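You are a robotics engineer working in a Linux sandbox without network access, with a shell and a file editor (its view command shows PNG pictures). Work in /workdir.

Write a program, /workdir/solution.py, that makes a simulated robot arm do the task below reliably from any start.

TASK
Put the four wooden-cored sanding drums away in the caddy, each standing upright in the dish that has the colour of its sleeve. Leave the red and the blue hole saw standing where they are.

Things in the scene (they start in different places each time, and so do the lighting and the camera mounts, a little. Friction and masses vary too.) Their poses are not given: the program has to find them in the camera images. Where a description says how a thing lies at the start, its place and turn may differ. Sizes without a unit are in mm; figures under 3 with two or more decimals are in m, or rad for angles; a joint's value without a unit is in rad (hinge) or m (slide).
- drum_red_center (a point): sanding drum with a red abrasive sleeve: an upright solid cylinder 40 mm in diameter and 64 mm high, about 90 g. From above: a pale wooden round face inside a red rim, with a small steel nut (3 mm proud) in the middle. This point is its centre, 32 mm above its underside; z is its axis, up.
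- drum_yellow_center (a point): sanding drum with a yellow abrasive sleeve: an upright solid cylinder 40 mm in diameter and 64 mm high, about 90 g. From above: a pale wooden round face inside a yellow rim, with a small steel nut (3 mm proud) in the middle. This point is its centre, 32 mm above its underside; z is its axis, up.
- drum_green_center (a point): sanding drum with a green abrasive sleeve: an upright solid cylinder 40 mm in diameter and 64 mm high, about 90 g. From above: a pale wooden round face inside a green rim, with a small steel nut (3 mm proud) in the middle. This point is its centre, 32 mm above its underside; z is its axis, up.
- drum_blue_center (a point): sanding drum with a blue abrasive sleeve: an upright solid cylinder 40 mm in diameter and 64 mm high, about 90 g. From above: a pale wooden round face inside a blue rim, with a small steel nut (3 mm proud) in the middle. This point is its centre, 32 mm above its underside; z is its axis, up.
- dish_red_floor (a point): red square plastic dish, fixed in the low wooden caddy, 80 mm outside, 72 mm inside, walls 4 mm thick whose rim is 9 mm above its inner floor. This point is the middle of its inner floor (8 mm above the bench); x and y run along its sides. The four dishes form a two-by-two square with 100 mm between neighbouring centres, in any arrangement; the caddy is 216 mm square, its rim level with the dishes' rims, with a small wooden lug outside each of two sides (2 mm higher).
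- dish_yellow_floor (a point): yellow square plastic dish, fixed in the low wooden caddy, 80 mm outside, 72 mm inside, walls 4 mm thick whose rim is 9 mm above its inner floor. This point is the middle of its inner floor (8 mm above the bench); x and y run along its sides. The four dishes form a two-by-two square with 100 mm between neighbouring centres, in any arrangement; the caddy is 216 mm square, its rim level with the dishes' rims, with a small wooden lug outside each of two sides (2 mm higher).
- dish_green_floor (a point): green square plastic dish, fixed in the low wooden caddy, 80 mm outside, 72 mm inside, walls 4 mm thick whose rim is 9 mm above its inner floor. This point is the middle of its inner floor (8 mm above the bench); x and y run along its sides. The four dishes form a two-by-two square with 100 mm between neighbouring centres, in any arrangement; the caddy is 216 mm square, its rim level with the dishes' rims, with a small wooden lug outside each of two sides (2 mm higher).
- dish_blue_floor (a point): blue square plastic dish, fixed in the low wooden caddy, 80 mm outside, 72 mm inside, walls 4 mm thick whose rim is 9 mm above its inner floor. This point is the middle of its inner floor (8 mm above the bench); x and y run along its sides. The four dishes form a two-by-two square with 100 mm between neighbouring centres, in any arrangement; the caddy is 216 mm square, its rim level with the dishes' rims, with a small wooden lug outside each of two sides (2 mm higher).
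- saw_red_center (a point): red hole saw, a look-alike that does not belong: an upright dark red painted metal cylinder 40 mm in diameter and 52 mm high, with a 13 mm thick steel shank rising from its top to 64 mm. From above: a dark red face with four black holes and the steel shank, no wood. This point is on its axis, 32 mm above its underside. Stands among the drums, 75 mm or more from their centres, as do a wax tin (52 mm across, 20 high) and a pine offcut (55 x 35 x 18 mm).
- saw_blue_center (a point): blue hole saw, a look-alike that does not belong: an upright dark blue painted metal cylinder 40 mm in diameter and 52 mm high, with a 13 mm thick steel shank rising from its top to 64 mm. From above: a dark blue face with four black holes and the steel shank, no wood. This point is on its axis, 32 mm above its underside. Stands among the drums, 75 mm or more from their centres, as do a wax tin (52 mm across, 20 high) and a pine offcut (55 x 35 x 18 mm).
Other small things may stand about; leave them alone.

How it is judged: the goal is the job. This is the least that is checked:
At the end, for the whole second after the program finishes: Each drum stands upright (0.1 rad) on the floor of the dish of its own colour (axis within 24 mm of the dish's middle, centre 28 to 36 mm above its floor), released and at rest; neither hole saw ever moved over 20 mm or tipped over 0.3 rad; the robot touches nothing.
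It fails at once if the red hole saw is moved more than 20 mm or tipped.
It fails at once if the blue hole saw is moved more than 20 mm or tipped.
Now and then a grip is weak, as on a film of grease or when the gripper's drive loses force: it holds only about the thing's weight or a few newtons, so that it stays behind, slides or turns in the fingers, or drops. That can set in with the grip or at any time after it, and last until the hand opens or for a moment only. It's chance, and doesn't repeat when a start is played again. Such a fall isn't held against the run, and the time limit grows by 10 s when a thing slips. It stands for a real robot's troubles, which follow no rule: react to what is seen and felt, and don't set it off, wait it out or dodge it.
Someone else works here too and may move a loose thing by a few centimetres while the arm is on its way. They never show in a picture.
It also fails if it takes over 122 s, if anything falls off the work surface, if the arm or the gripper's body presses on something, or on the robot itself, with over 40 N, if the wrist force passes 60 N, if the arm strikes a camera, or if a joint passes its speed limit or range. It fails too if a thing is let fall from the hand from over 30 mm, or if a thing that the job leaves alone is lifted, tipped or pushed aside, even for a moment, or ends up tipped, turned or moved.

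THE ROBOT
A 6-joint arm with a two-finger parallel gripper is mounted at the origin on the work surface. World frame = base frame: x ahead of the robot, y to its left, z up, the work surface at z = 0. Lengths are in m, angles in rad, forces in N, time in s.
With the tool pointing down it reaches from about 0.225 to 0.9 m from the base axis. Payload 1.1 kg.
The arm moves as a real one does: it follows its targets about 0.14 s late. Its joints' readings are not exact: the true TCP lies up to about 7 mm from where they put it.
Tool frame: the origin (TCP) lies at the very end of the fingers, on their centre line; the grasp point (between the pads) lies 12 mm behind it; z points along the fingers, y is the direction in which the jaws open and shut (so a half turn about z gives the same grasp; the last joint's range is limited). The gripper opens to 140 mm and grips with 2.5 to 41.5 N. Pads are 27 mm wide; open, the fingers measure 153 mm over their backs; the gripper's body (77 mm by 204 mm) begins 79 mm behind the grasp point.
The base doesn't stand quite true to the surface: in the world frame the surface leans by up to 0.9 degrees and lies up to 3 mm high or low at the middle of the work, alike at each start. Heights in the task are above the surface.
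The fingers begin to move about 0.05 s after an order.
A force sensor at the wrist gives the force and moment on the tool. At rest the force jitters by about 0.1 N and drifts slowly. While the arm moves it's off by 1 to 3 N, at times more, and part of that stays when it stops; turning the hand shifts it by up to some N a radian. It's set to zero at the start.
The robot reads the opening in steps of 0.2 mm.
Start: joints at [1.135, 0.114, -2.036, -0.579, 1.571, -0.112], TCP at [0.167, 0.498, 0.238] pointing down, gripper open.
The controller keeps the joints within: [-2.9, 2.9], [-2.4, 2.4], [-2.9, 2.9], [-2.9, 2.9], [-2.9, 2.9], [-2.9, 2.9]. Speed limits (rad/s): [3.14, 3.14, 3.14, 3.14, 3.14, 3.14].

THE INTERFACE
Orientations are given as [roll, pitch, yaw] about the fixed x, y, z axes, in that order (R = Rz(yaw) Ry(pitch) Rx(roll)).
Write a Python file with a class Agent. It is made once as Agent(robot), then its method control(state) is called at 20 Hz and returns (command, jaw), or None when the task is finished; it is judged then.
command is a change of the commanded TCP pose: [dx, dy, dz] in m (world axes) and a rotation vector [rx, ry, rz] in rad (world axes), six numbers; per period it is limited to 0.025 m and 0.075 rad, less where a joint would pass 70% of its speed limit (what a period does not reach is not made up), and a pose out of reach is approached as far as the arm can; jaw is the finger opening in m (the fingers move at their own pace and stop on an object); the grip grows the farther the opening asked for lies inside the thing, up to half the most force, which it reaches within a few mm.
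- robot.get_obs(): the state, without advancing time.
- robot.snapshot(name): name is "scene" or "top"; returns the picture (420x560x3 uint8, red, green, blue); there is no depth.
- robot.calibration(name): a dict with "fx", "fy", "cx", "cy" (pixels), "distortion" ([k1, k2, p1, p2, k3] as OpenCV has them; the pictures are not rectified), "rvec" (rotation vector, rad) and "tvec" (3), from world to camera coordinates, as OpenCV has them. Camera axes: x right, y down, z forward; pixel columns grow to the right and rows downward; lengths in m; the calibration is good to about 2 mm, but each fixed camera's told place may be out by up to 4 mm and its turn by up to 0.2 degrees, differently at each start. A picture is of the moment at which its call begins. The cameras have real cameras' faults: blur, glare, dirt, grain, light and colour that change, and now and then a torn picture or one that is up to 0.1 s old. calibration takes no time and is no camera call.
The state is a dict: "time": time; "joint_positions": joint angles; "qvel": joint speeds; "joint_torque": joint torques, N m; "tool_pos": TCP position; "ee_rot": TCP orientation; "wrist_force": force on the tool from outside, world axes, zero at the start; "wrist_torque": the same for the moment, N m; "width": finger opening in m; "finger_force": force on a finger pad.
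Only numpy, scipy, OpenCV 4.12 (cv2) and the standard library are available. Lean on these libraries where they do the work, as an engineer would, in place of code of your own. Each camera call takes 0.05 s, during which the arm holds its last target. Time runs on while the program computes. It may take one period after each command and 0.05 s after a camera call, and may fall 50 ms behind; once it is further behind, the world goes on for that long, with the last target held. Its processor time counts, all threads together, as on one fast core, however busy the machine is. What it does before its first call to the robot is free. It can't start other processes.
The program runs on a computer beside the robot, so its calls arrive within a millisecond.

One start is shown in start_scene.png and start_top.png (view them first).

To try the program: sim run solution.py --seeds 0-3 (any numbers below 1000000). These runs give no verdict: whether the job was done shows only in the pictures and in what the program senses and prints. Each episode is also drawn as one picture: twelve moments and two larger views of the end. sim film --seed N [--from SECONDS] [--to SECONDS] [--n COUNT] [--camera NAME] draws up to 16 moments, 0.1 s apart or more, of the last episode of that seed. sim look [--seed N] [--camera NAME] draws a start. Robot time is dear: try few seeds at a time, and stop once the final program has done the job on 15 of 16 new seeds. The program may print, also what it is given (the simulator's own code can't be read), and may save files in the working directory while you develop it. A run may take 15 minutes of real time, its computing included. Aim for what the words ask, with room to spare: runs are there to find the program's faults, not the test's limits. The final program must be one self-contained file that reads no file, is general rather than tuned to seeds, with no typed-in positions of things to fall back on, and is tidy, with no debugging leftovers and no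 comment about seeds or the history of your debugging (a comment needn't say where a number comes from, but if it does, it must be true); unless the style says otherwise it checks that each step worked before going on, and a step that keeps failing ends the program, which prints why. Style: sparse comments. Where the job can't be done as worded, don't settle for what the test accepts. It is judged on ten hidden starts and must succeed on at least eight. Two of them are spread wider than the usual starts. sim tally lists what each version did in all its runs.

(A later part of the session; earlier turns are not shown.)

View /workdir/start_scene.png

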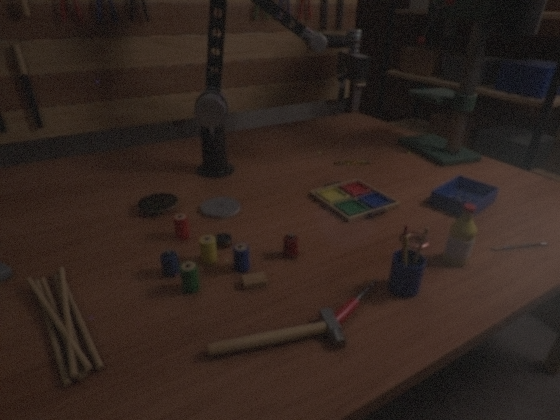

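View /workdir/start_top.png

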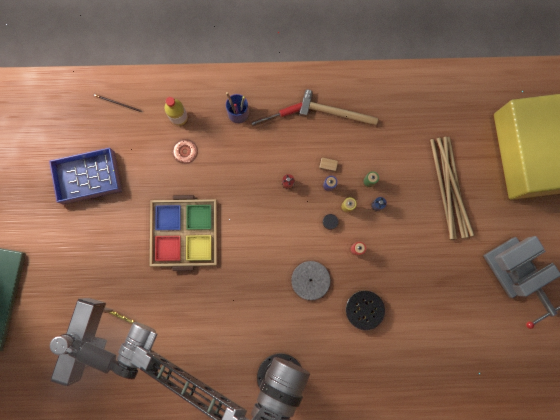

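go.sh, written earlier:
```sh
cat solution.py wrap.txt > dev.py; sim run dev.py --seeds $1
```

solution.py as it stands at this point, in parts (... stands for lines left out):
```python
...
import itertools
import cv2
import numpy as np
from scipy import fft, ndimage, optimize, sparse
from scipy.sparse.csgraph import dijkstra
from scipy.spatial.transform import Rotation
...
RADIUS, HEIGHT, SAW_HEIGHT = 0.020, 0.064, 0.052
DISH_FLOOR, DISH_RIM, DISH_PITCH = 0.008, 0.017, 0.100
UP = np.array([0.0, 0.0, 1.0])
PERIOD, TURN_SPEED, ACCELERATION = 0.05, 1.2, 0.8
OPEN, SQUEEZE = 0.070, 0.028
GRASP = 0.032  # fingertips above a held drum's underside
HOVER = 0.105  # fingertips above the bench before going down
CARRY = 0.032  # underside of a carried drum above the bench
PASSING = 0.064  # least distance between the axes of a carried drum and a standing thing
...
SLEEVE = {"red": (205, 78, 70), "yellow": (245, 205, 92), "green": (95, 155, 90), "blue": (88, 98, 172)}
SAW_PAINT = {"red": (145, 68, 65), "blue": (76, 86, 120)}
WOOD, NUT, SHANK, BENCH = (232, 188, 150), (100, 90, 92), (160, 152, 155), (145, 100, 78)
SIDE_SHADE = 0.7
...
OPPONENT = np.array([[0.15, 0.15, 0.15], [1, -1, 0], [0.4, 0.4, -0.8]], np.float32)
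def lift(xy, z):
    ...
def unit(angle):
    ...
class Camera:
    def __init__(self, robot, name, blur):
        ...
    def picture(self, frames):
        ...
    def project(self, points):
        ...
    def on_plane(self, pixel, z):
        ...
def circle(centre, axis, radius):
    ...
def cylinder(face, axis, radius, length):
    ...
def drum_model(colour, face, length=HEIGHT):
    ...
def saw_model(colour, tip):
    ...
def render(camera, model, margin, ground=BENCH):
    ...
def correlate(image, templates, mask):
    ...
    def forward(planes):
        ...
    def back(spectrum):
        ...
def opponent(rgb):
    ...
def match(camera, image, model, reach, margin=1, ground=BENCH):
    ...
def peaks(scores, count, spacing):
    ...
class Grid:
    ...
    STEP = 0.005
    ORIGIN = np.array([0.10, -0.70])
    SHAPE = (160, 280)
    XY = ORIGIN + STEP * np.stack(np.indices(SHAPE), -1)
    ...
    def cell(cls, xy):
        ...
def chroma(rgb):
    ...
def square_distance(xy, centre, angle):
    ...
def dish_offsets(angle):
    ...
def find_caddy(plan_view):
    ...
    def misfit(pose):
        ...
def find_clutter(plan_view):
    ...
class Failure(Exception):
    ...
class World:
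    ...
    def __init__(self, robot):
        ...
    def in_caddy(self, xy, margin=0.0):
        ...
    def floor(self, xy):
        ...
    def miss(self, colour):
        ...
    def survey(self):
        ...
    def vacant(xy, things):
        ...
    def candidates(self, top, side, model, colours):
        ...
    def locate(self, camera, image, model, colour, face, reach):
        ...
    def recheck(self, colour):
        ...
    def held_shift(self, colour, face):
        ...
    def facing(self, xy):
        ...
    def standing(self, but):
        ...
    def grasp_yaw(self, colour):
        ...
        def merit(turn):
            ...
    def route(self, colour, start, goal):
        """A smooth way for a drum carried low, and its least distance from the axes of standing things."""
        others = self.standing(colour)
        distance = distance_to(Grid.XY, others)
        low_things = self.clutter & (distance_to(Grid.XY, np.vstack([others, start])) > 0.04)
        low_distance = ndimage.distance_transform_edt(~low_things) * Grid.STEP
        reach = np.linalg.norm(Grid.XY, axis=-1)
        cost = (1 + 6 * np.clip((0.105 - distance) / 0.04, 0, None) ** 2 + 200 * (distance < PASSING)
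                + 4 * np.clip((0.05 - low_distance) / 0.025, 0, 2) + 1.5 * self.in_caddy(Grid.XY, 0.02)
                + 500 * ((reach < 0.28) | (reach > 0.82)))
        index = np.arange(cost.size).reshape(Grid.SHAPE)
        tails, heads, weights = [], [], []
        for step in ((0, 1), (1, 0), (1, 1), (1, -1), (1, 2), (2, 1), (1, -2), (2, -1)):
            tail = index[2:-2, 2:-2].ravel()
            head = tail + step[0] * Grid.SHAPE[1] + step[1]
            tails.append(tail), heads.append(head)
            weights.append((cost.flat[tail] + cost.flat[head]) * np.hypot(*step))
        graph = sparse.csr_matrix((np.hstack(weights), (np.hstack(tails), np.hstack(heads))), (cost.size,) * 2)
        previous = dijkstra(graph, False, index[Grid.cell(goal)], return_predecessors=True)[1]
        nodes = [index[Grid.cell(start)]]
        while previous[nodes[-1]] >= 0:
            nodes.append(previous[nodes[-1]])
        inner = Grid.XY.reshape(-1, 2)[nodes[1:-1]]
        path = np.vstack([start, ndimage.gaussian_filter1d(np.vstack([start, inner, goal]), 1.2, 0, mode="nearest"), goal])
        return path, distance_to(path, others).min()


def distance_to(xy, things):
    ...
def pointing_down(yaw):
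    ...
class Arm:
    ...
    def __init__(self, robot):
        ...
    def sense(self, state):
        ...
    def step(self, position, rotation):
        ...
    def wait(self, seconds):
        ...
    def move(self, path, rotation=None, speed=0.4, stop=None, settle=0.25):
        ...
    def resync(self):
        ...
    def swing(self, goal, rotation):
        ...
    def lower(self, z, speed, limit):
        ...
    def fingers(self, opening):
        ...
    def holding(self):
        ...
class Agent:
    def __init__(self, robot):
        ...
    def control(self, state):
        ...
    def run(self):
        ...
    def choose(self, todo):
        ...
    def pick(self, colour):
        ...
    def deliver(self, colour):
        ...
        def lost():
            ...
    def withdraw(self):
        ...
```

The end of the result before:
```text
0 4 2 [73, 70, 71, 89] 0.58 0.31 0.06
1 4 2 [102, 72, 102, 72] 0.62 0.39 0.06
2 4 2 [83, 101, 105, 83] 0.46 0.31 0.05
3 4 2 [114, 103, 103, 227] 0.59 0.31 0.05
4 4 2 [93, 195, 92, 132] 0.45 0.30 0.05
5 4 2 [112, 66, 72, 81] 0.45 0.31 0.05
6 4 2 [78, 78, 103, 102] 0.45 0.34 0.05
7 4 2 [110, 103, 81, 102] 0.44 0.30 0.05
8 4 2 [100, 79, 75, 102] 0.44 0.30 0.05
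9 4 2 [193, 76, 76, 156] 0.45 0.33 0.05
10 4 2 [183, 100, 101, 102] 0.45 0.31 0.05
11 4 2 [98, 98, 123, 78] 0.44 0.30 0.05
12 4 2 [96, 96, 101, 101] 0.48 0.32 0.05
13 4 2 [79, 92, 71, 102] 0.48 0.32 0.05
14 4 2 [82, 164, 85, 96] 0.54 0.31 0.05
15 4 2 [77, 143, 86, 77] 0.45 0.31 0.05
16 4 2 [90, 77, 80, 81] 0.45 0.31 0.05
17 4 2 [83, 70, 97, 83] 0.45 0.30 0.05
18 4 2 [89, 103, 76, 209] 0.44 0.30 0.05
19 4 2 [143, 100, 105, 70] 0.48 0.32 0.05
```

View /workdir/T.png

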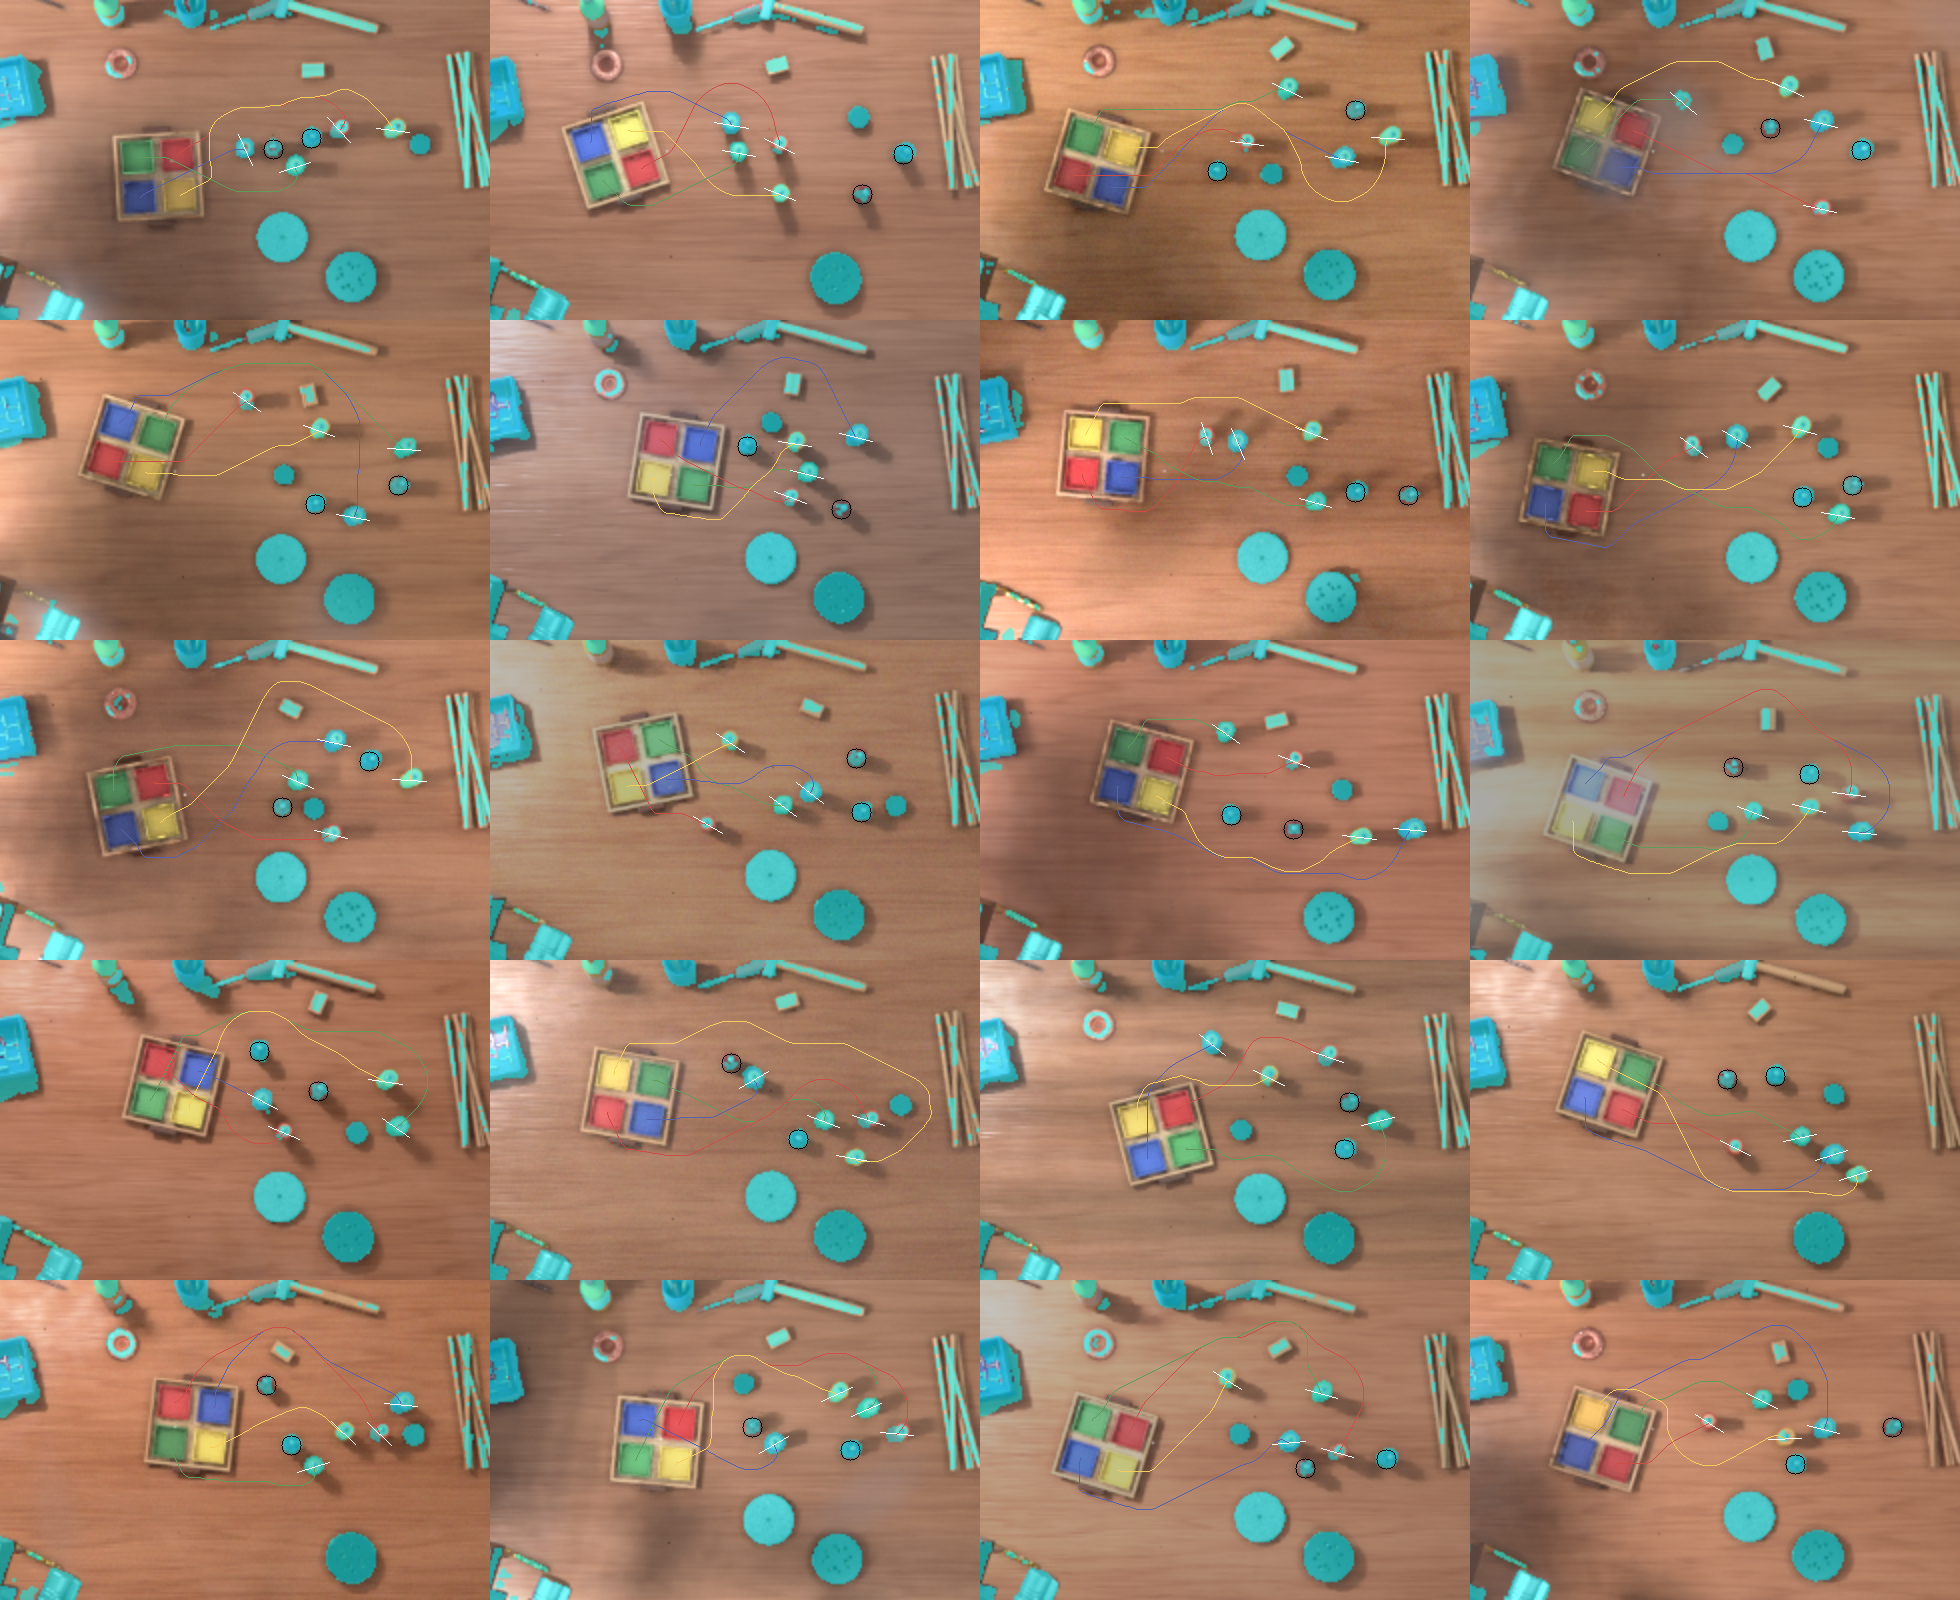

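```bash
cd /workdir; python - <<'E'
s=open('solution.py').read()
s=s.replace('''1.5 * self.in_caddy(Grid.XY, 0.02)
                + 500 * ((reach < 0.28) | (reach > 0.82)))''','''1.0 * self.in_caddy(Grid.XY, 0.035)
                + 6 * np.clip((outside - 0.05) / 0.03, 0, None) ** 2
                + 2000 * np.clip(np.maximum(0.28 - reach, reach - 0.72), 0, None))''')
s=s.replace('''        cost = (1 + 6''','''        hull = cv2.convexHull(np.column_stack(Grid.cell([start, *others, *self.dishes.values()])[::-1]).astype(np.int32))
        outside = ndimage.distance_transform_edt(cv2.fillConvexPoly(np.ones(Grid.SHAPE), hull, 0)) * Grid.STEP
        cost = (1 + 6''')
open('solution.py','w').write(s)
E
sh go.sh 0-1; ls pics
```

```text
seed 0: stopped at 64.21 s: the program stopped with an error, or used up its computing time (64.21 s, 1.26 s of it while the program computed)
  peaks (forces smoothed over 0.04 s; joint_speed as a share of its limit): {'wrist_N': 9.99, 'joint_speed': 0.26}
  printed:
    t 0.0 {'red': (array([ 376.6, -276.4]), np.float64(506.2)), 'blue': (array([ 589.8, -279.3]), np.float64(437.9)), 'green': (array([640. ,  65.1]), np.float64(205.5)), 'yellow': (array([ 674.8, -196.6]), np.float64(431.5))} {'blue': array([ 522. , -379.2]), 'red': array([ 576.3, -152.9])} [-7.8 -0.6]
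       recheck green 0.86 [0.1 0.2]
       pick green yaw -0.68 face -0.68 [-0.   0.9  0.7]
       recheck green 0.86 [-0.3  0.3]
       recheck green 0.83 [2.4 5.8]
       grasp [640.   65.3  32.4] 0.039599999999999996 20.749592185020447 [ 0.5 -1.1 -0.3]
       gap 0.22711296784345333
         5.41 held 0.82 [ 6.5 -1.4] [640.   65.3  32.4] 0.0396 20.7 [ 0.4 -1.  -0.1]
         5.66 held 0.82 [ 6.6 -1.8] [639.1  65.3  39.9] 0.0396 20.7 [ 0.8 -0.8 -0.9]
         5.91 held 0.85 [ 7.2 -1.3] [639.8  65.3  55.2] 0.0396 20.7 [ 0.8 -1.5 -0.8]
         6.16 held 0.83 [ 6.8 -0.8] [640.5  65.4  64.9] 0.0396 20.7 [ 0.4 -0.9 -0.7]
         6.41 held 0.81 [ 7.  -1.3] [640.3  65.3  64.8] 0.0396 20.7 [ 0.6 -0.9 -0.9]
         6.66 held 0.81 [ 7.1 -1.1] [640.3  65.3  64.8] 0.0396 20.7 [ 0.6 -0.9 -0.7]
         6.91 held 0.84 [ 6.7 -1.2] [640.3  65.3  64.8] 0.0396 20.7 [ 0.4 -0.9 -1. ]
         7.16 held 0.84 [ 6.6 -0.8] [644.4  73.   64.5] 0.0396 20.7 [ 0.7 -0.5  1. ]
         7.41 held 0.84 [6.7 0.5] [654.5 105.8  64.2] 0.0396 20.7 [-0.  -0.5 -0.2]
         7.66 held 0.82 [ 7.1 -0.3] [653.3 141.1  64.5] 0.0396 20.7 [-0.  -1.8 -0.8]
         7.91 held 0.72 [7.6 0.1] [635.2 170.1  63.9] 0.0396 20.7 [0.4 0.3 0.5]
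         8.16 held 0.60 [  6.1 -29.6] [611.1 195.6  64.6] 0.0396 20.7 [-0.5 -1.8 -0.6]
         8.41 held 0.74 [ 5.2 -8. ] [592.7 225.6  64.6] 0.0396 20.7 [ 0.6 -1.9 -0.2]
         8.66 held 0.73 [ 5.1 -4.9] [574.  255.4  64.4] 0.0396 20.7 [ 1.1 -3.4 -2. ]
         8.91 held 0.77 [ 6.5 -3. ] [549.6 280.9  64.6] 0.0396 20.7 [ 0.5 -2.3 -0.4]
         9.16 held 0.75 [  3.1 -12.3] [524.8 305.7  64.6] 0.0396 20.7 [ 1.1 -1.2 -0.4]
         9.41 held 0.79 [  4.3 -12.8] [512.2 318.8  64.6] 0.0396 20.7 [ 0.2 -1.  -0.4]
       touch 0.041654469996133356 [511.9 319.   41.8] [ 0.4 -1.2 -0.3] from [640.   65.1] dish [511.7 318.8]
    t 14.1 {'red': (array([ 376.6, -276.4]), np.float64(506.2)), 'blue': (array([ 589.8, -279.3]), np.float64(437.8)), 'yellow': (array([ 674.8, -196.5]), np.float64(431.5)), 'green': (array([514.7, 321. ]), np.float64(3.0))} {'blue': array([ 522. , -379.2]), 'red': array([ 576.3, -152.8])} [-10.8  -0.4]
       recheck yellow 0.68 [0.4 0.3]
       pick yellow yaw -0.41 face -0.41 [0.2 1.2 0.8]
       recheck yellow 0.69 [0.2 0.2]
       recheck yellow 0.56 [3.4 6.9]
       grasp [ 674.8 -196.3   32.3] 0.039599999999999996 20.749547481536865 [ 0.7 -1.   0.2]
       gap 0.09797430246351024
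         20.12 held 0.56 [7.8 5.4] [ 674.8 -196.3   32.3] 0.0396 20.7 [ 0.4 -0.8  0.4]
         20.37 held 0.51 [7.1 5.5] [ 674.  -196.    39.8] 0.0396 20.7 [ 0.3 -1.4 -0.8]
         20.62 held 0.53 [8.1 4.4] [ 674.7 -196.3   55.2] 0.0396 20.7 [ 1.1 -0.9 -1.5]
         20.87 held 0.45 [8.3 5. ] [ 675.3 -196.5   65. ] 0.0396 20.7 [ 0.6 -0.8 -1. ]
         21.12 held 0.51 [8.2 6. ] [ 675.1 -196.4   64.8] 0.0396 20.7 [ 0.4 -0.6 -1.1]
         21.37 held 0.45 [8.  5.8] [ 675.1 -196.5   64.8] 0.0396 20.7 [ 0.6 -0.7 -0.9]
         21.62 held 0.49 [8.2 5.6] [ 675.1 -196.5   64.8] 0.0396 20.7 [ 0.6 -0.7 -0.9]
         21.87 held 0.47 [8.1 5.3] [ 677.2 -188.1   64.3] 0.0396 20.7 [ 1.  -1.6  0.5]
         22.12 held 0.50 [8.  4.6] [ 680.  -153.3   63.6] 0.0396 20.7 [ 1.3 -1.9 -0.8]
         22.37 held 0.49 [9.1 3.2] [ 677.4 -117.9   64. ] 0.0396 20.7 [ 0.3  0.4 -1.1]
         22.62 held 0.47 [8.4 2.9] [675.3 -82.7  64.4] 0.0396 20.7 [-1.4 -1.9  0.1]
         22.87 held 0.50 [8.5 2.1] [675.2 -47.1  64.4] 0.0396 20.7 [ 2.   0.2 -1.2]
         23.12 held 0.62 [9.1 2.4] [675.2 -11.6  64.4] 0.0396 20.7 [ 0.  -0.5 -0.6]
         23.37 held 0.61 [8.5 1.7] [674.8  24.   64.4] 0.0396 20.7 [ 1.3 -0.4 -0.1]
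         23.62 held 0.49 [8.1 0.9] [675.1  59.5  65.2] 0.0396 20.7 [ 1.3 -1.2 -0.7]
         23.87 held 0.46 [7.4 0.8] [675.1  95.1  64.9] 0.0396 20.7 [ 0.5 -1.2 -0.7]
         24.12 held 0.54 [7.5 0.6] [675.1 130.7  64.8] 0.0396 20.7 [ 0.9 -0.7 -1.2]
         24.37 held 0.46 [8.4 2.6] [675.1 166.3  64.7] 0.0396 20.7 [-0.6 -1.1 -0.6]
         24.62 held 0.45 [9.6 1.6] [671.9 201.3  64.5] 0.0396 20.7 [ 1.3 -1.1 -0.4]
         24.87 held 0.38 [10.4  2.1] [655.1 232.4  63.9] 0.0396 20.7 [ 0.6 -1.  -1.1]
         25.12 held 0.33 [7.8 0.7] [631.4 259.   64.3] 0.0396 20.7 [ 0.3 -1.8 -1.6]
         25.37 held 0.45 [ 8.9 -2.9] [609.7 281.7  64.5] 0.0396 20.7 [-0.3 -0.8 -0.1]
         25.62 held 0.40 [ 9.8 -0.9] [606.4 285.5  64.5] 0.0396 20.7 [ 0.7 -1.3 -0.9]
       touch 0.04120044853376756 [606.2 285.7  41.3] [ 0.6 -1.1  0.1] from [ 674.8 -196.5] dish [606.  285.5]
    t 30.4 {'red': (array([ 376.6, -276.4]), np.float64(506.2)), 'blue': (array([ 589.8, -279.3]), np.float64(437.8)), 'green': (array([514.7, 321. ]), np.float64(3.0)), 'yellow': (array([606.6, 288.7]), np.float64(3.2))} {'blue': array([ 522. , -379.2]), 'red': array([ 576.3, -152.8])} [-9.9  1.7]
       recheck blue 0.87 [-0.6  0.2]
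       pick blue yaw -0.26 face -0.26 [0.3 1.1 0.7]
       recheck blue 0.85 [-0.5 -0.8]
       recheck blue 0.86 [0.7 6.8]
       grasp [ 589.8 -279.    32.4] 0.039599999999999996 20.749717354774475 [ 0.7 -0.7  0.4]
       gap 0.10274614640558086
         36.64 held 0.85 [4.4 0.5] [ 589.8 -279.    32.4] 0.0396 20.8 [ 0.9 -0.9  0.2]
         36.89 held 0.86 [4.1 0.5] [ 589.  -278.6   39.9] 0.0396 20.8 [ 0.3 -0.6 -1.1]
         37.14 held 0.81 [4.4 0. ] [ 589.6 -279.    55.2] 0.0396 20.8 [ 0.2 -0.8 -0.6]
         37.39 held 0.83 [ 4.4 -0.3] [ 590.2 -279.3   64.9] 0.0396 20.8 [ 0.7 -1.1 -0.8]
         37.64 held 0.83 [ 4.2 -1.1] [ 590.  -279.2   64.8] 0.0396 20.7 [ 0.8 -0.9 -0.6]
         37.89 held 0.82 [ 4.6 -1.7] [ 590.  -279.2   64.8] 0.0396 20.7 [ 0.9 -0.7 -0.5]
         38.14 held 0.81 [ 4.3 -0.9] [ 590.  -279.2   64.8] 0.0396 20.8 [ 0.5 -0.8 -0.6]
         38.39 held 0.83 [ 4.6 -1.4] [ 580.7 -274.6   63.5] 0.0396 20.7 [ 1.6 -2.  -0. ]
         38.64 held 0.84 [ 4.4 -0.6] [ 550.3 -259.6   64. ] 0.0396 20.7 [ 0.4 -0.1 -0.9]
         38.89 held 0.85 [ 4.8 -1.6] [ 519.1 -242.3   64.2] 0.0396 20.7 [ 0.3 -2.2  0.2]
         39.14 held 0.83 [0.2 1.8] [ 494.3 -217.1   64.2] 0.0396 20.7 [ 0.3 -1.  -1.1]
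         39.39 held 0.80 [ 4.8 -1.9] [ 477.6 -185.4   64.4] 0.0396 20.7 [ 0.5 -1.5  0.1]
         39.64 held 0.73 [ 4.6 -1.8] [ 466.2 -151.4   64.5] 0.0396 20.7 [ 1.9  0.1 -0.9]
         39.89 held 0.84 [ 4.9 -4.5] [ 465.3 -115.5   64.5] 0.0396 20.7 [ 1.1 -2.3  0.1]
         40.14 held 0.88 [ 5.1 -4.3] [465.4 -79.5  64.5] 0.0396 20.7 [ 0.4 -1.6 -0.8]
         40.39 held 0.89 [ 4.9 -4. ] [465.4 -43.6  64.5] 0.0396 20.7 [-1.1 -1.1 -0.6]
         40.64 held 0.85 [ 4.8 -4.6] [465.4  -7.6  64.5] 0.0396 20.7 [ 1.  -2.4  0.2]
         40.89 held 0.83 [ 4.3 -4.7] [464.7  28.4  64.6] 0.0396 20.7 [ 0.4 -1.4 -0.9]
         41.14 held 0.87 [ 5.1 -4.6] [464.9  64.3  65.1] 0.0396 20.7 [-0.4 -0.7 -0.8]
         41.39 held 0.87 [ 4.5 -5.6] [464.9 100.2  65.1] 0.0396 20.7 [ 1.8 -1.1 -0.4]
         41.64 held 0.90 [ 5.7 -4.3] [468.9 135.5  65. ] 0.0396 20.7 [-0.3 -1.7 -0.3]
         41.89 held 0.83 [ 5.2 -3.9] [479.1 169.6  65. ] 0.0396 20.8 [-0.7 -1.7 -0.3]
         42.14 held 0.77 [ 5.5 -3.9] [479.8 205.2  65. ] 0.0396 20.7 [ 0.9 -1.6 -0.8]
         42.39 held 0.82 [ 5.8 -5.1] [478.3 223.8  64.7] 0.0396 20.8 [ 0.5 -0.8 -0.4]
       touch 0.041180642003359205 [478.4 224.7  41.3] [ 0.6 -1.  -0.7] from [ 589.8 -279.3] dish [478.4 224.5]
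    t 47.1 {'red': (array([ 376.6, -276.4]), np.float64(506.2)), 'blue': (array([478.8, 229.6]), np.float64(4.9)), 'green': (array([514.7, 321.2]), np.float64(3.2)), 'yellow': (array([606.5, 288.7]), np.float64(3.2))} {'blue': array([ 522. , -379.2]), 'red': array([ 576.3, -152.8])} [-12.    4.1]
       recheck red 0.72 [ 0.2 -0.1]
       pick red yaw -0.20 face -0.20 [0.7 0.6 0.9]
       recheck red 0.72 [-1.1 -1. ]
       recheck red 0.64 [0.5 5.2]
       grasp [ 376.7 -276.3   32.5] 0.039599999999999996 20.74954926967621 [ 0.7 -0.6  0.1]
       gap 0.10139196134755549
         53.36 held 0.63 [1.4 0.1] [ 376.7 -276.3   32.5] 0.0396 20.7 [ 0.8 -0.8  0.3]
         53.61 held 0.64 [ 1.5 -0.7] [ 375.8 -275.4   40.2] 0.0396 20.7 [ 0.5 -0.7 -1.4]
         53.86 held 0.53 [ 2.  -0.7] [ 376.4 -276.    55.3] 0.0396 20.8 [ 0.5 -0.9 -1. ]
         54.11 held 0.60 [ 1.5 -0.4] [ 377.  -276.5   64.8] 0.0396 20.7 [ 0.9 -0.9 -0.5]
         54.36 held 0.52 [ 1.  -0.5] [ 376.7 -276.3   64.6]Traceback (most recent call last):
      File "/workdir/dev.py", line 582, in control
        pickle.dump(dict(shots=s.r.shots, log=s.log, cal_top=s.r.calibration('top'), cal_scene=s.r.calibration('scene')), open(name, 'wb'))
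        ~~~~~~~~~~~^^^^^^^^^^^^^^^^^^^^^^^^^^^^^^^^^^^^^^^^^^^^^^^^^^^^^^^^^^^^^^^^^^^^^^^^^^^^^^^^^^^^^^^^^^^^^^^^^^^^^^^^^^^^^^^^^^^^^^^^
    OSError: [Errno 27] File too large
     0.0396 20.7 [ 0.8 -0.6 -0.5]
         54.61 held 0.55 [ 1.  -0.7] [ 376.7 -276.3   64.6] 0.0396 20.7 [ 0.7 -0.6 -0.4]
         54.86 held 0.52 [ 1.3 -0.2] [ 376.7 -276.3   64.6] 0.0396 20.7 [ 0.9 -0.5 -0.5]
         55.11 held 0.55 [ 1.7 -1.6] [ 380.2 -267.5   64. ] 0.0396 20.7 [ 0.7 -2.8 -0.3]
         55.36 held 0.62 [-5.  -1.8] [ 394.5 -236.5   63.9] 0.0396 20.7 [ 1.6 -3.2 -0.8]
         55.61 held 0.59 [ 1.  -0.7] [ 410.6 -204.2   63.9] 0.0396 20.7 [ 0.5 -1.6 -1.2]
         55.86 held 0.63 [ 1.1 -2.1] [ 426.3 -171.7   64.3] 0.0396 20.7 [-0.9 -0.3 -0.2]
         56.11 held 0.66 [ 2.9 -2.1] [ 442.4 -139.6   64.5] 0.0396 20.7 [ 0.8 -1.4 -0.7]
         56.36 held 0.65 [ 2.5 -2.3] [ 458.  -107.2   64.5] 0.0396 20.7 [ 2.2 -1.3 -0.6]
         56.61 held 0.75 [ 2.8 -1.2] [465.2 -72.5  64. ] 0.0396 20.7 [ 1.3 -1.2 -1.1]
         56.86 held 0.67 [ 2.7 -1.4] [466.2 -36.6  63.9] 0.0396 20.7 [ 0.1 -1.7 -1.1]
         57.11 held 0.71 [ 3.2 -2.8] [478.1  -3.3  64.4] 0.0396 20.7 [-0.5 -1.  -0.8]
         57.36 held 0.72 [ 4.2 -2.3] [494.1  28.9  64.4] 0.0396 20.7 [ 0.  -1.9 -1.5]
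         57.61 held 0.73 [ 4.6 -2.1] [510.2  61.   64.3] 0.0396 20.7 [ 0.2 -1.7 -1.4]
         57.86 held 0.68 [ 3.6 -1.8] [526.7  92.9  64.3] 0.0396 20.7 [-0.  -2.1 -0.3]
         58.11 held 0.63 [ 5.  -1.5] [544.1 124.3  64.2] 0.0396 20.7 [ 1.  -1.4 -0.1]
         58.36 held 0.69 [ 5.5 -1.9] [560.3 156.4  64.2] 0.0396 20.7 [ 0.6 -0.3  0.7]
         58.61 held 0.58 [ 5.6 -3.5] [571.7 185.8  64.2] 0.0396 20.8 [0.1 0.1 0.2]
         58.86 held 0.57 [ 5.3 -2.9] [572.4 191.   64.5] 0.0396 20.7 [ 0.4 -0.9 -0.7]
       touch 0.039493059365332775 [572.8 191.4  39.6] [ 0.5 -1.1 -0.3] from [ 376.6 -276.4] dish [572.7 191.2]
    t 63.8 {'blue': (array([478.8, 229.5]), np.float64(4.8)), 'red': (array([571.9, 197. ]), np.float64(5.3)), 'green': (array([514.7, 321. ]), np.float64(3.0)), 'yellow': (array([606.5, 288.6]), np.float64(3.1))} {'blue': array([ 522. , -379.2]), 'red': array([ 576.3, -152.8])} [-8.5  3.7]
    done 4
    saved r/92278550.pkl
seed 1: stopped at 60.64 s: the program stopped with an error, or used up its computing time (60.64 s, 1.69 s of it while the program computed)
  peaks (forces smoothed over 0.04 s; joint_speed as a share of its limit): {'wrist_N': 11.92, 'joint_speed': 0.28}
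  printed:
    t 0.4 {'red': (array([ 533.6, -125.4]), np.float64(347.1)), 'blue': (array([585. ,  -5.2]), np.float64(348.4)), 'yellow': (array([ 412.4, -127. ]), np.float64(311.5)), 'green': (array([515.4, -23.4]), np.float64(344.5))} {'blue': array([ 513.6, -434.2]), 'red': array([ 412. , -332.4])} [ 12.9 -11.9]
       recheck blue 0.85 [-0.6  0.2]
       pick blue yaw -0.16 face -0.60 [0.1 0.8 0.7]
       recheck blue 0.82 [-1.   0.5]
       recheck blue 0.81 [ 1.1 12.3]
       grasp [585.1  -4.9  32.4] 0.039599999999999996 20.745776295661926 [-1.   0.3  0.2]
       gap 0.07196068527983893
         5.97 held 0.78 [ 9.5 -4.2] [585.1  -4.9  32.4] 0.0396 20.7 [-1.   0.3  0.3]
         6.22 held 0.76 [ 9.4 -4. ] [584.1  -4.8  40. ] 0.0396 20.7 [-0.9  0.9 -0.3]
         6.47 held 0.78 [ 9.4 -3.3] [584.8  -4.9  55.2] 0.0396 20.7 [-0.7  0.2 -1.5]
         6.72 held 0.77 [ 9.5 -3.3] [585.5  -5.   64.9] 0.0396 20.7 [-1.1 -0.5 -0.6]
         6.97 held 0.77 [ 9.2 -3.6] [585.2  -5.   64.7] 0.0396 20.7 [-1.6  0.6 -0.1]
         7.22 held 0.77 [ 7.8 -3.9] [585.2  -5.1  64.7] 0.0396 20.7 [-0.7  0.6 -1.4]
         7.47 held 0.79 [ 7.3 -3.7] [585.1  -5.1  64.6] 0.0396 20.7 [-0.4 -0.1 -0.1]
         7.72 held 0.79 [ 7.1 -3.6] [585.1  -5.1  64.6] 0.0396 20.7 [-0.7  0.3 -0.6]
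         7.97 held 0.79 [ 7.2 -3.7] [585.3  -5.2  64.7] 0.0396 20.7 [-0.7  0.4 -0.6]
         8.22 held 0.78 [ 6.9 -3.9] [597.8   6.1  64.7] 0.0396 20.7 [-0.3  0.5 -2. ]
         8.47 held 0.80 [ 6.4 -3.8] [602.1  39.4  63.9] 0.0396 20.7 [-0.  -0.1 -1.8]
         8.72 held 0.79 [ 5.6 -4.1] [595.2  74.   64. ] 0.0396 20.7 [-1.2 -0.3 -1.5]
         8.97 held 0.78 [ 4.9 -3.7] [595.1 109.5  64.7] 0.0396 20.7 [-1.1 -0.9 -0.9]
         9.22 held 0.69 [ 3.4 -1.5] [594.9 144.9  64.6] 0.0396 20.7 [0.1 0.1 0.1]
         9.47 held 0.65 [ 2.6 -1.5] [586.  178.7  64.1] 0.0396 20.7 [-1.3  0.9 -1.2]
         9.72 held 0.76 [ 3.2 -4.5] [570.2 210.6  64.1] 0.0396 20.7 [-0.3 -0.4 -0.4]
         9.97 held 0.78 [ 2.2 -1.3] [554.3 242.4  64.2] 0.0396 20.7 [-1.3  0.2 -1.8]
         10.22 held 0.77 [ 4.  -1.8] [541.4 275.1  64.9] 0.0396 20.7 [-0.5 -1.1  0.8]
         10.47 held 0.76 [ 2.  -4.2] [540.1 310.5  64.8] 0.0396 20.7 [-0.6 -0.5 -0.7]
         10.72 held 0.78 [ 0.7 -2.2] [541.1 341.7  64.5] 0.0396 20.7 [-1.3  0.6 -0.4]
         10.97 held 0.78 [ 0.8 -3.2] [541.8 346.7  64.4] 0.0396 20.7 [-0.7  0.5 -0.6]
       touch 0.041488098155214044 [542.  347.1  41.6] [-0.6  0.5  0.3] from [585.   -5.2] dish [541.8 346.9]
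    t 15.6 {'red': (array([ 533.6, -125.4]), np.float64(347.1)), 'blue': (array([539.5, 353.1]), np.float64(6.6)), 'yellow': (array([ 412.4, -127. ]), np.float64(311.5)), 'green': (array([515.3, -23.5]), np.float64(344.5))} {'blue': array([ 513.6, -434.1]), 'red': array([ 412. , -332.4])} [ 13.6 -12. ]
       recheck green 0.85 [ 0.3 -0.2]
       pick green yaw -0.54 face -0.54 [0.2 0.9 0.8]
       recheck green 0.85 [ 0.3 -0.3]
       recheck green 0.81 [3.9 9. ]
       grasp [515.3 -23.2  32.5] 0.039599999999999996 20.7485032081604 [-0.8  0.1 -0.2]
       gap 0.0999608095667548
         20.82 held 0.79 [ 8.1 -3. ] [515.3 -23.2  32.5] 0.0396 20.7 [-0.7  0.4  0.1]
         21.07 held 0.77 [ 7.7 -2.1] [514.2 -23.   40.1] 0.0396 20.7 [-1.6 -0.2 -0.9]
         21.32 held 0.77 [ 7.9 -1.5] [515.  -23.2  55.2] 0.0396 20.7 [-0.9  0.2 -1.5]
         21.57 held 0.75 [ 8.1 -2. ] [515.7 -23.3  64.8] 0.0396 20.7 [-1.1  0.1 -0.9]
         21.82 held 0.74 [ 8.1 -2.2] [515.4 -23.3  64.6] 0.0396 20.7 [-0.7  0.4 -0.8]
         22.07 held 0.74 [ 8.3 -2. ] [515.4 -23.3  64.6] 0.0396 20.7 [-0.7  0.3 -0.8]
         22.32 held 0.75 [ 8.3 -2.2] [515.4 -23.3  64.6] 0.0396 20.7 [-0.8  0.5 -1.3]
         22.57 held 0.75 [ 7.2 -2.1] [509.6 -16.2  63.9] 0.0396 20.7 [ 0.7  0.4 -0.5]
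         22.82 held 0.75 [ 6.6 -2.4] [493.4  13.9  64.5] 0.0396 20.7 [ 0.1  0.1 -0.2]
         23.07 held 0.79 [ 6.2 -1.9] [475.4  43.9  64.6] 0.0396 20.7 [-0.3  1.  -1.4]
         23.32 held 0.79 [ 6.3 -3. ] [451.4  69.5  64.6] 0.0396 20.7 [-1.6  0.4 -0.3]
         23.57 held 0.78 [ 5.8 -2.3] [427.1  94.8  64.6] 0.0396 20.7 [-1.5 -0.3 -0.4]
         23.82 held 0.79 [ 5.3 -2.8] [408.5 124.4  64.6] 0.0396 20.7 [ 0.3 -0.9 -1.3]
         24.07 held 0.81 [ 3.9 -1.6] [392.9 156.   64.6] 0.0396 20.7 [-1.1  0.4 -0.6]
         24.32 held 0.80 [ 3.9 -3.6] [385.4 189.5  65.1] 0.0396 20.7 [-0.4 -1.7 -0.7]
         24.57 held 0.81 [ 3.5 -0.7] [396.1 222.5  64.9] 0.0396 20.7 [-1.5 -0.6 -1.6]
         24.82 held 0.78 [ 3.2 -1.1] [411.7 253.9  64.6] 0.0396 20.7 [-1.1  0.6 -1.4]
         25.07 held 0.73 [ 3.6 -2.4] [427.5 285.3  64.4] 0.0396 20.7 [-0.5 -0.2 -0. ]
         25.32 held 0.76 [ 2.3 -2.8] [443.2 312.   64.4] 0.0396 20.8 [-0.1  0.8 -0.2]
         25.57 held 0.75 [ 1.5 -1.2] [446.3 316.   64.4] 0.0396 20.7 [-0.9  0.3 -0.9]
       touch 0.0415506151281725 [446.7 316.5  41.7] [-0.7  0.4 -0.6] from [515.3 -23.5] dish [446.6 316.3]
    t 30.0 {'red': (array([ 533.5, -125.4]), np.float64(347.1)), 'green': (array([447.8, 319.6]), np.float64(2.8)), 'blue': (array([539.5, 353.1]), np.float64(6.6)), 'yellow': (array([ 412.4, -127. ]), np.float64(311.5))} {'blue': array([ 513.6, -434.1]), 'red': array([ 412. , -332.4])} [ 14.9 -14.9]
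       recheck yellow 0.66 [ 0.8 -0.2]
       pick yellow yaw -0.39 face -0.39 [0.5 0.7 0.9]
       recheck yellow 0.61 [ 1.8 -0.1]
       recheck yellow 0.54 [6.1 8.3]
       grasp [ 412.5 -126.8   32.5] 0.039599999999999996 20.749246180057526 [-0.7  0.1  0.2]
       gap 0.10662092607719373
         35.59 held 0.39 [13.6 -0.8] [ 412.5 -126.8   32.5] 0.0396 20.7 [-0.8  0.   0.1]
         35.84 held 0.42 [13.4 -0.4] [ 411.2 -126.1   40.2] 0.0396 20.7 [-0.5  0.6 -1.6]
         36.09 held 0.43 [13. -0.] [ 412.1 -126.6   55.2] 0.0396 20.7 [-1.1  0.1 -1.8]
         36.34 held 0.40 [13.4  0.3] [ 412.8 -126.9   64.8] 0.0396 20.7 [-0.7  0.1 -1.2]
         36.59 held 0.40 [13.2  0.3] [ 412.5 -126.8   64.6] 0.0396 20.7 [-0.8  0.1 -1.3]
         36.84 held 0.40 [13.2  0.2] [ 412.5 -126.8   64.6] 0.0396 20.7 [-0.7  0.2 -1. ]
         37.09 held 0.41 [13.2  0.2] [ 412.5 -126.8   64.6] 0.0396 20.7 [-0.6 -0.2 -0.8]
         37.34 held 0.40 [13.6 -0.1] [ 415.5 -117.8   64.5] 0.0396 20.7 [-0.8  0.7 -1.3]
         37.59 held 0.39 [12.2 -0. ] [429.2 -87.   64.5] 0.0396 20.7 [0.2 1.8 0. ]
         37.84 held 0.35 [12.3 -0.5] [445.1 -55.   64.4] 0.0396 20.7 [-0.9 -1.5  0.1]
         38.09 held 0.38 [11.1 -1.3] [461.  -23.1  64.4] 0.0396 20.7 [-2.4  0.1 -1.6]
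         38.34 held 0.38 [10.2 -0.9] [476.9   8.8  64.4] 0.0396 20.7 [-0.8 -0.1 -0.2]
         38.59 held 0.41 [ 9.4 -1.6] [492.8  40.6  64.3] 0.0396 20.7 [ 0.3 -0.  -1.5]
         38.84 held 0.38 [ 8.4 -1.8] [508.7  72.5  64.3] 0.0396 20.7 [-1.3 -0.9 -1.3]
         39.09 held 0.42 [ 8.  -2.3] [524.7 104.3  64.2] 0.0396 20.7 [-1.8  1.1 -0.8]
         39.34 held 0.40 [ 5.8 -2.7] [544.3 133.8  64.2] 0.0396 20.7 [-2.   1.6 -1.3]
         39.59 held 0.35 [ 5.7 -0.4] [564.7 162.5  64.1] 0.0396 20.7 [-0.2  0.4 -1.4]
         39.84 held 0.30 [ 5.  -0.3] [569.8 197.2  64.1] 0.0396 20.7 [-1.5  0.6 -0.8]
         40.09 held 0.35 [ 3.2 -1.8] [570.  232.7  64.2] 0.0396 20.7 [-2.5  0.1 -2.7]
         40.34 held 0.34 [ 2.9 -1.1] [572.1 251.1  64.2] 0.0396 20.8 [-0.6  0.5 -0.8]
       touch 0.04018755229725378 [572.5 251.9  40.3] [-1.   0.5 -0.1] from [ 412.4 -127. ] dish [572.4 251.7]
    t 45.3 {'green': (array([447.8, 319.6]), np.float64(2.8)), 'red': (array([ 533.5, -125.4]), np.float64(347.1)), 'blue': (array([539.5, 353.1]), np.float64(6.7)), 'yellow': (array([571.1, 258. ]), np.float64(6.4))} {'blue': array([ 513.6, -434.1]), 'red': array([ 412. , -332.4])} [ 15.1 -16.2]
       recheck red 0.68 [0.3 0.1]
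       pick red yaw -0.44 face -0.44 [0.2 1.  0.7]
       recheck red 0.65 [ 0.9 -0. ]
       recheck red 0.61 [5.6 9.1]
       grasp [ 533.6 -125.2   32.4] 0.039599999999999996 20.748891234397888 [-0.8  0.1  0.5]
       gap 0.10089617554370404
         51.06 held 0.55 [13.8 -1.1] [ 533.6 -125.2   32.4] 0.0396 20.7 [-0.8  0.2  0.5]
         51.31 held 0.57 [13.5 -1. ] [ 532.5 -124.8   40. ] 0.0396 20.7 [-0.9  1.1 -1.7]
         51.56 held 0.55 [13.7 -0.9] [ 533.3 -125.1   55.2] 0.0396 20.7 [-0.9 -0.4 -1.5]
         51.81 held 0.55 [13.4 -0.7] [ 534.  -125.3   64.8] 0.0396 20.7 [-0.7  0.5 -1. ]
         52.06 held 0.55 [13.3 -0.4] [ 533.7 -125.3   64.7] 0.0396 20.7 [-0.8  0.2 -1.1]
         52.31 held 0.52 [13.8 -0.8] [ 533.7 -125.3   64.7] 0.0396 20.7 [-0.8  0.1 -0.9]
         52.56 held 0.55 [13.4 -0.5] [ 533.7 -125.3   64.7] 0.0396 20.7 [-0.7  0.3 -0.9]
         52.81 held 0.59 [13.1 -0.4] [ 529.8 -116.7   63.9]Traceback (most recent call last):
      File "/workdir/dev.py", line 582, in control
        pickle.dump(dict(shots=s.r.shots, log=s.log, cal_top=s.r.calibration('top'), cal_scene=s.r.calibration('scene')), open(name, 'wb'))
        ~~~~~~~~~~~^^^^^^^^^^^^^^^^^^^^^^^^^^^^^^^^^^^^^^^^^^^^^^^^^^^^^^^^^^^^^^^^^^^^^^^^^^^^^^^^^^^^^^^^^^^^^^^^^^^^^^^^^^^^^^^^^^^^^^^^
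    OSError: [Errno 27] File too large
     0.0396 20.7 [ 0.2 -1.1 -0.5]
         53.06 held 0.56 [12.4 -1. ] [517.4 -84.3  64.4] 0.0396 20.7 [-2.8  0.1 -1.4]
         53.31 held 0.56 [12.1 -1.4] [515.  -48.8  64.5] 0.0396 20.7 [-1.2 -0.6  0.2]
         53.56 held 0.54 [11.  -1.1] [514.9 -12.9  64.4] 0.0396 20.7 [ 0.1  0.5 -1.5]
         53.81 held 0.57 [10.8 -1.6] [514.4  22.9  64.4] 0.0396 20.7 [-1.2  0.  -2.3]
         54.06 held 0.54 [ 9.7 -1.3] [514.4  58.6  65. ] 0.0396 20.7 [-1.3 -0.9 -0.8]
         54.31 held 0.61 [ 3.2 -0.1] [514.3  94.4  65. ] 0.0396 20.7 [-0.7 -0.7 -0.3]
         54.56 held 0.58 [ 8.4 -1.1] [513. 130.  65.] 0.0396 20.7 [-0.6 -0.7 -0.6]
         54.81 held 0.59 [ 7.2 -1.5] [500.8 163.3  64.4] 0.0396 20.7 [-0.8 -0.2 -0.1]
         55.06 held 0.56 [ 5.1 -1.3] [485.1 195.4  64.4] 0.0396 20.7 [-1.7  1.  -0.5]
         55.31 held 0.59 [ 4.  -1.4] [477.  219.4  65. ] 0.0396 20.7 [-0.5  1.  -0.7]
       touch 0.04102439158533606 [477.5 221.2  41.2] [-0.7  0.1 -0.5] from [ 533.5 -125.4] dish [477.2 221.1]
    t 60.2 {'green': (array([447.8, 319.6]), np.float64(2.8)), 'red': (array([478.3, 226.1]), np.float64(4.4)), 'blue': (array([539.5, 353.1]), np.float64(6.7)), 'yellow': (array([571. , 257.9]), np.float64(6.3))} {'blue': array([ 513.6, -434.1]), 'red': array([ 412. , -332.4])} [ 15.5 -17.1]
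    done 4
    saved r/82996779.pkl
seed 0 drawn, picture: /workdir/pics/film_22_0.png
seed 1 drawn, picture: /workdir/pics/film_22_1.png
2 run
film_22_0.png
film_22_1.png
look_1.png
look_2.png
```

View /workdir/pics/film_22_1.png

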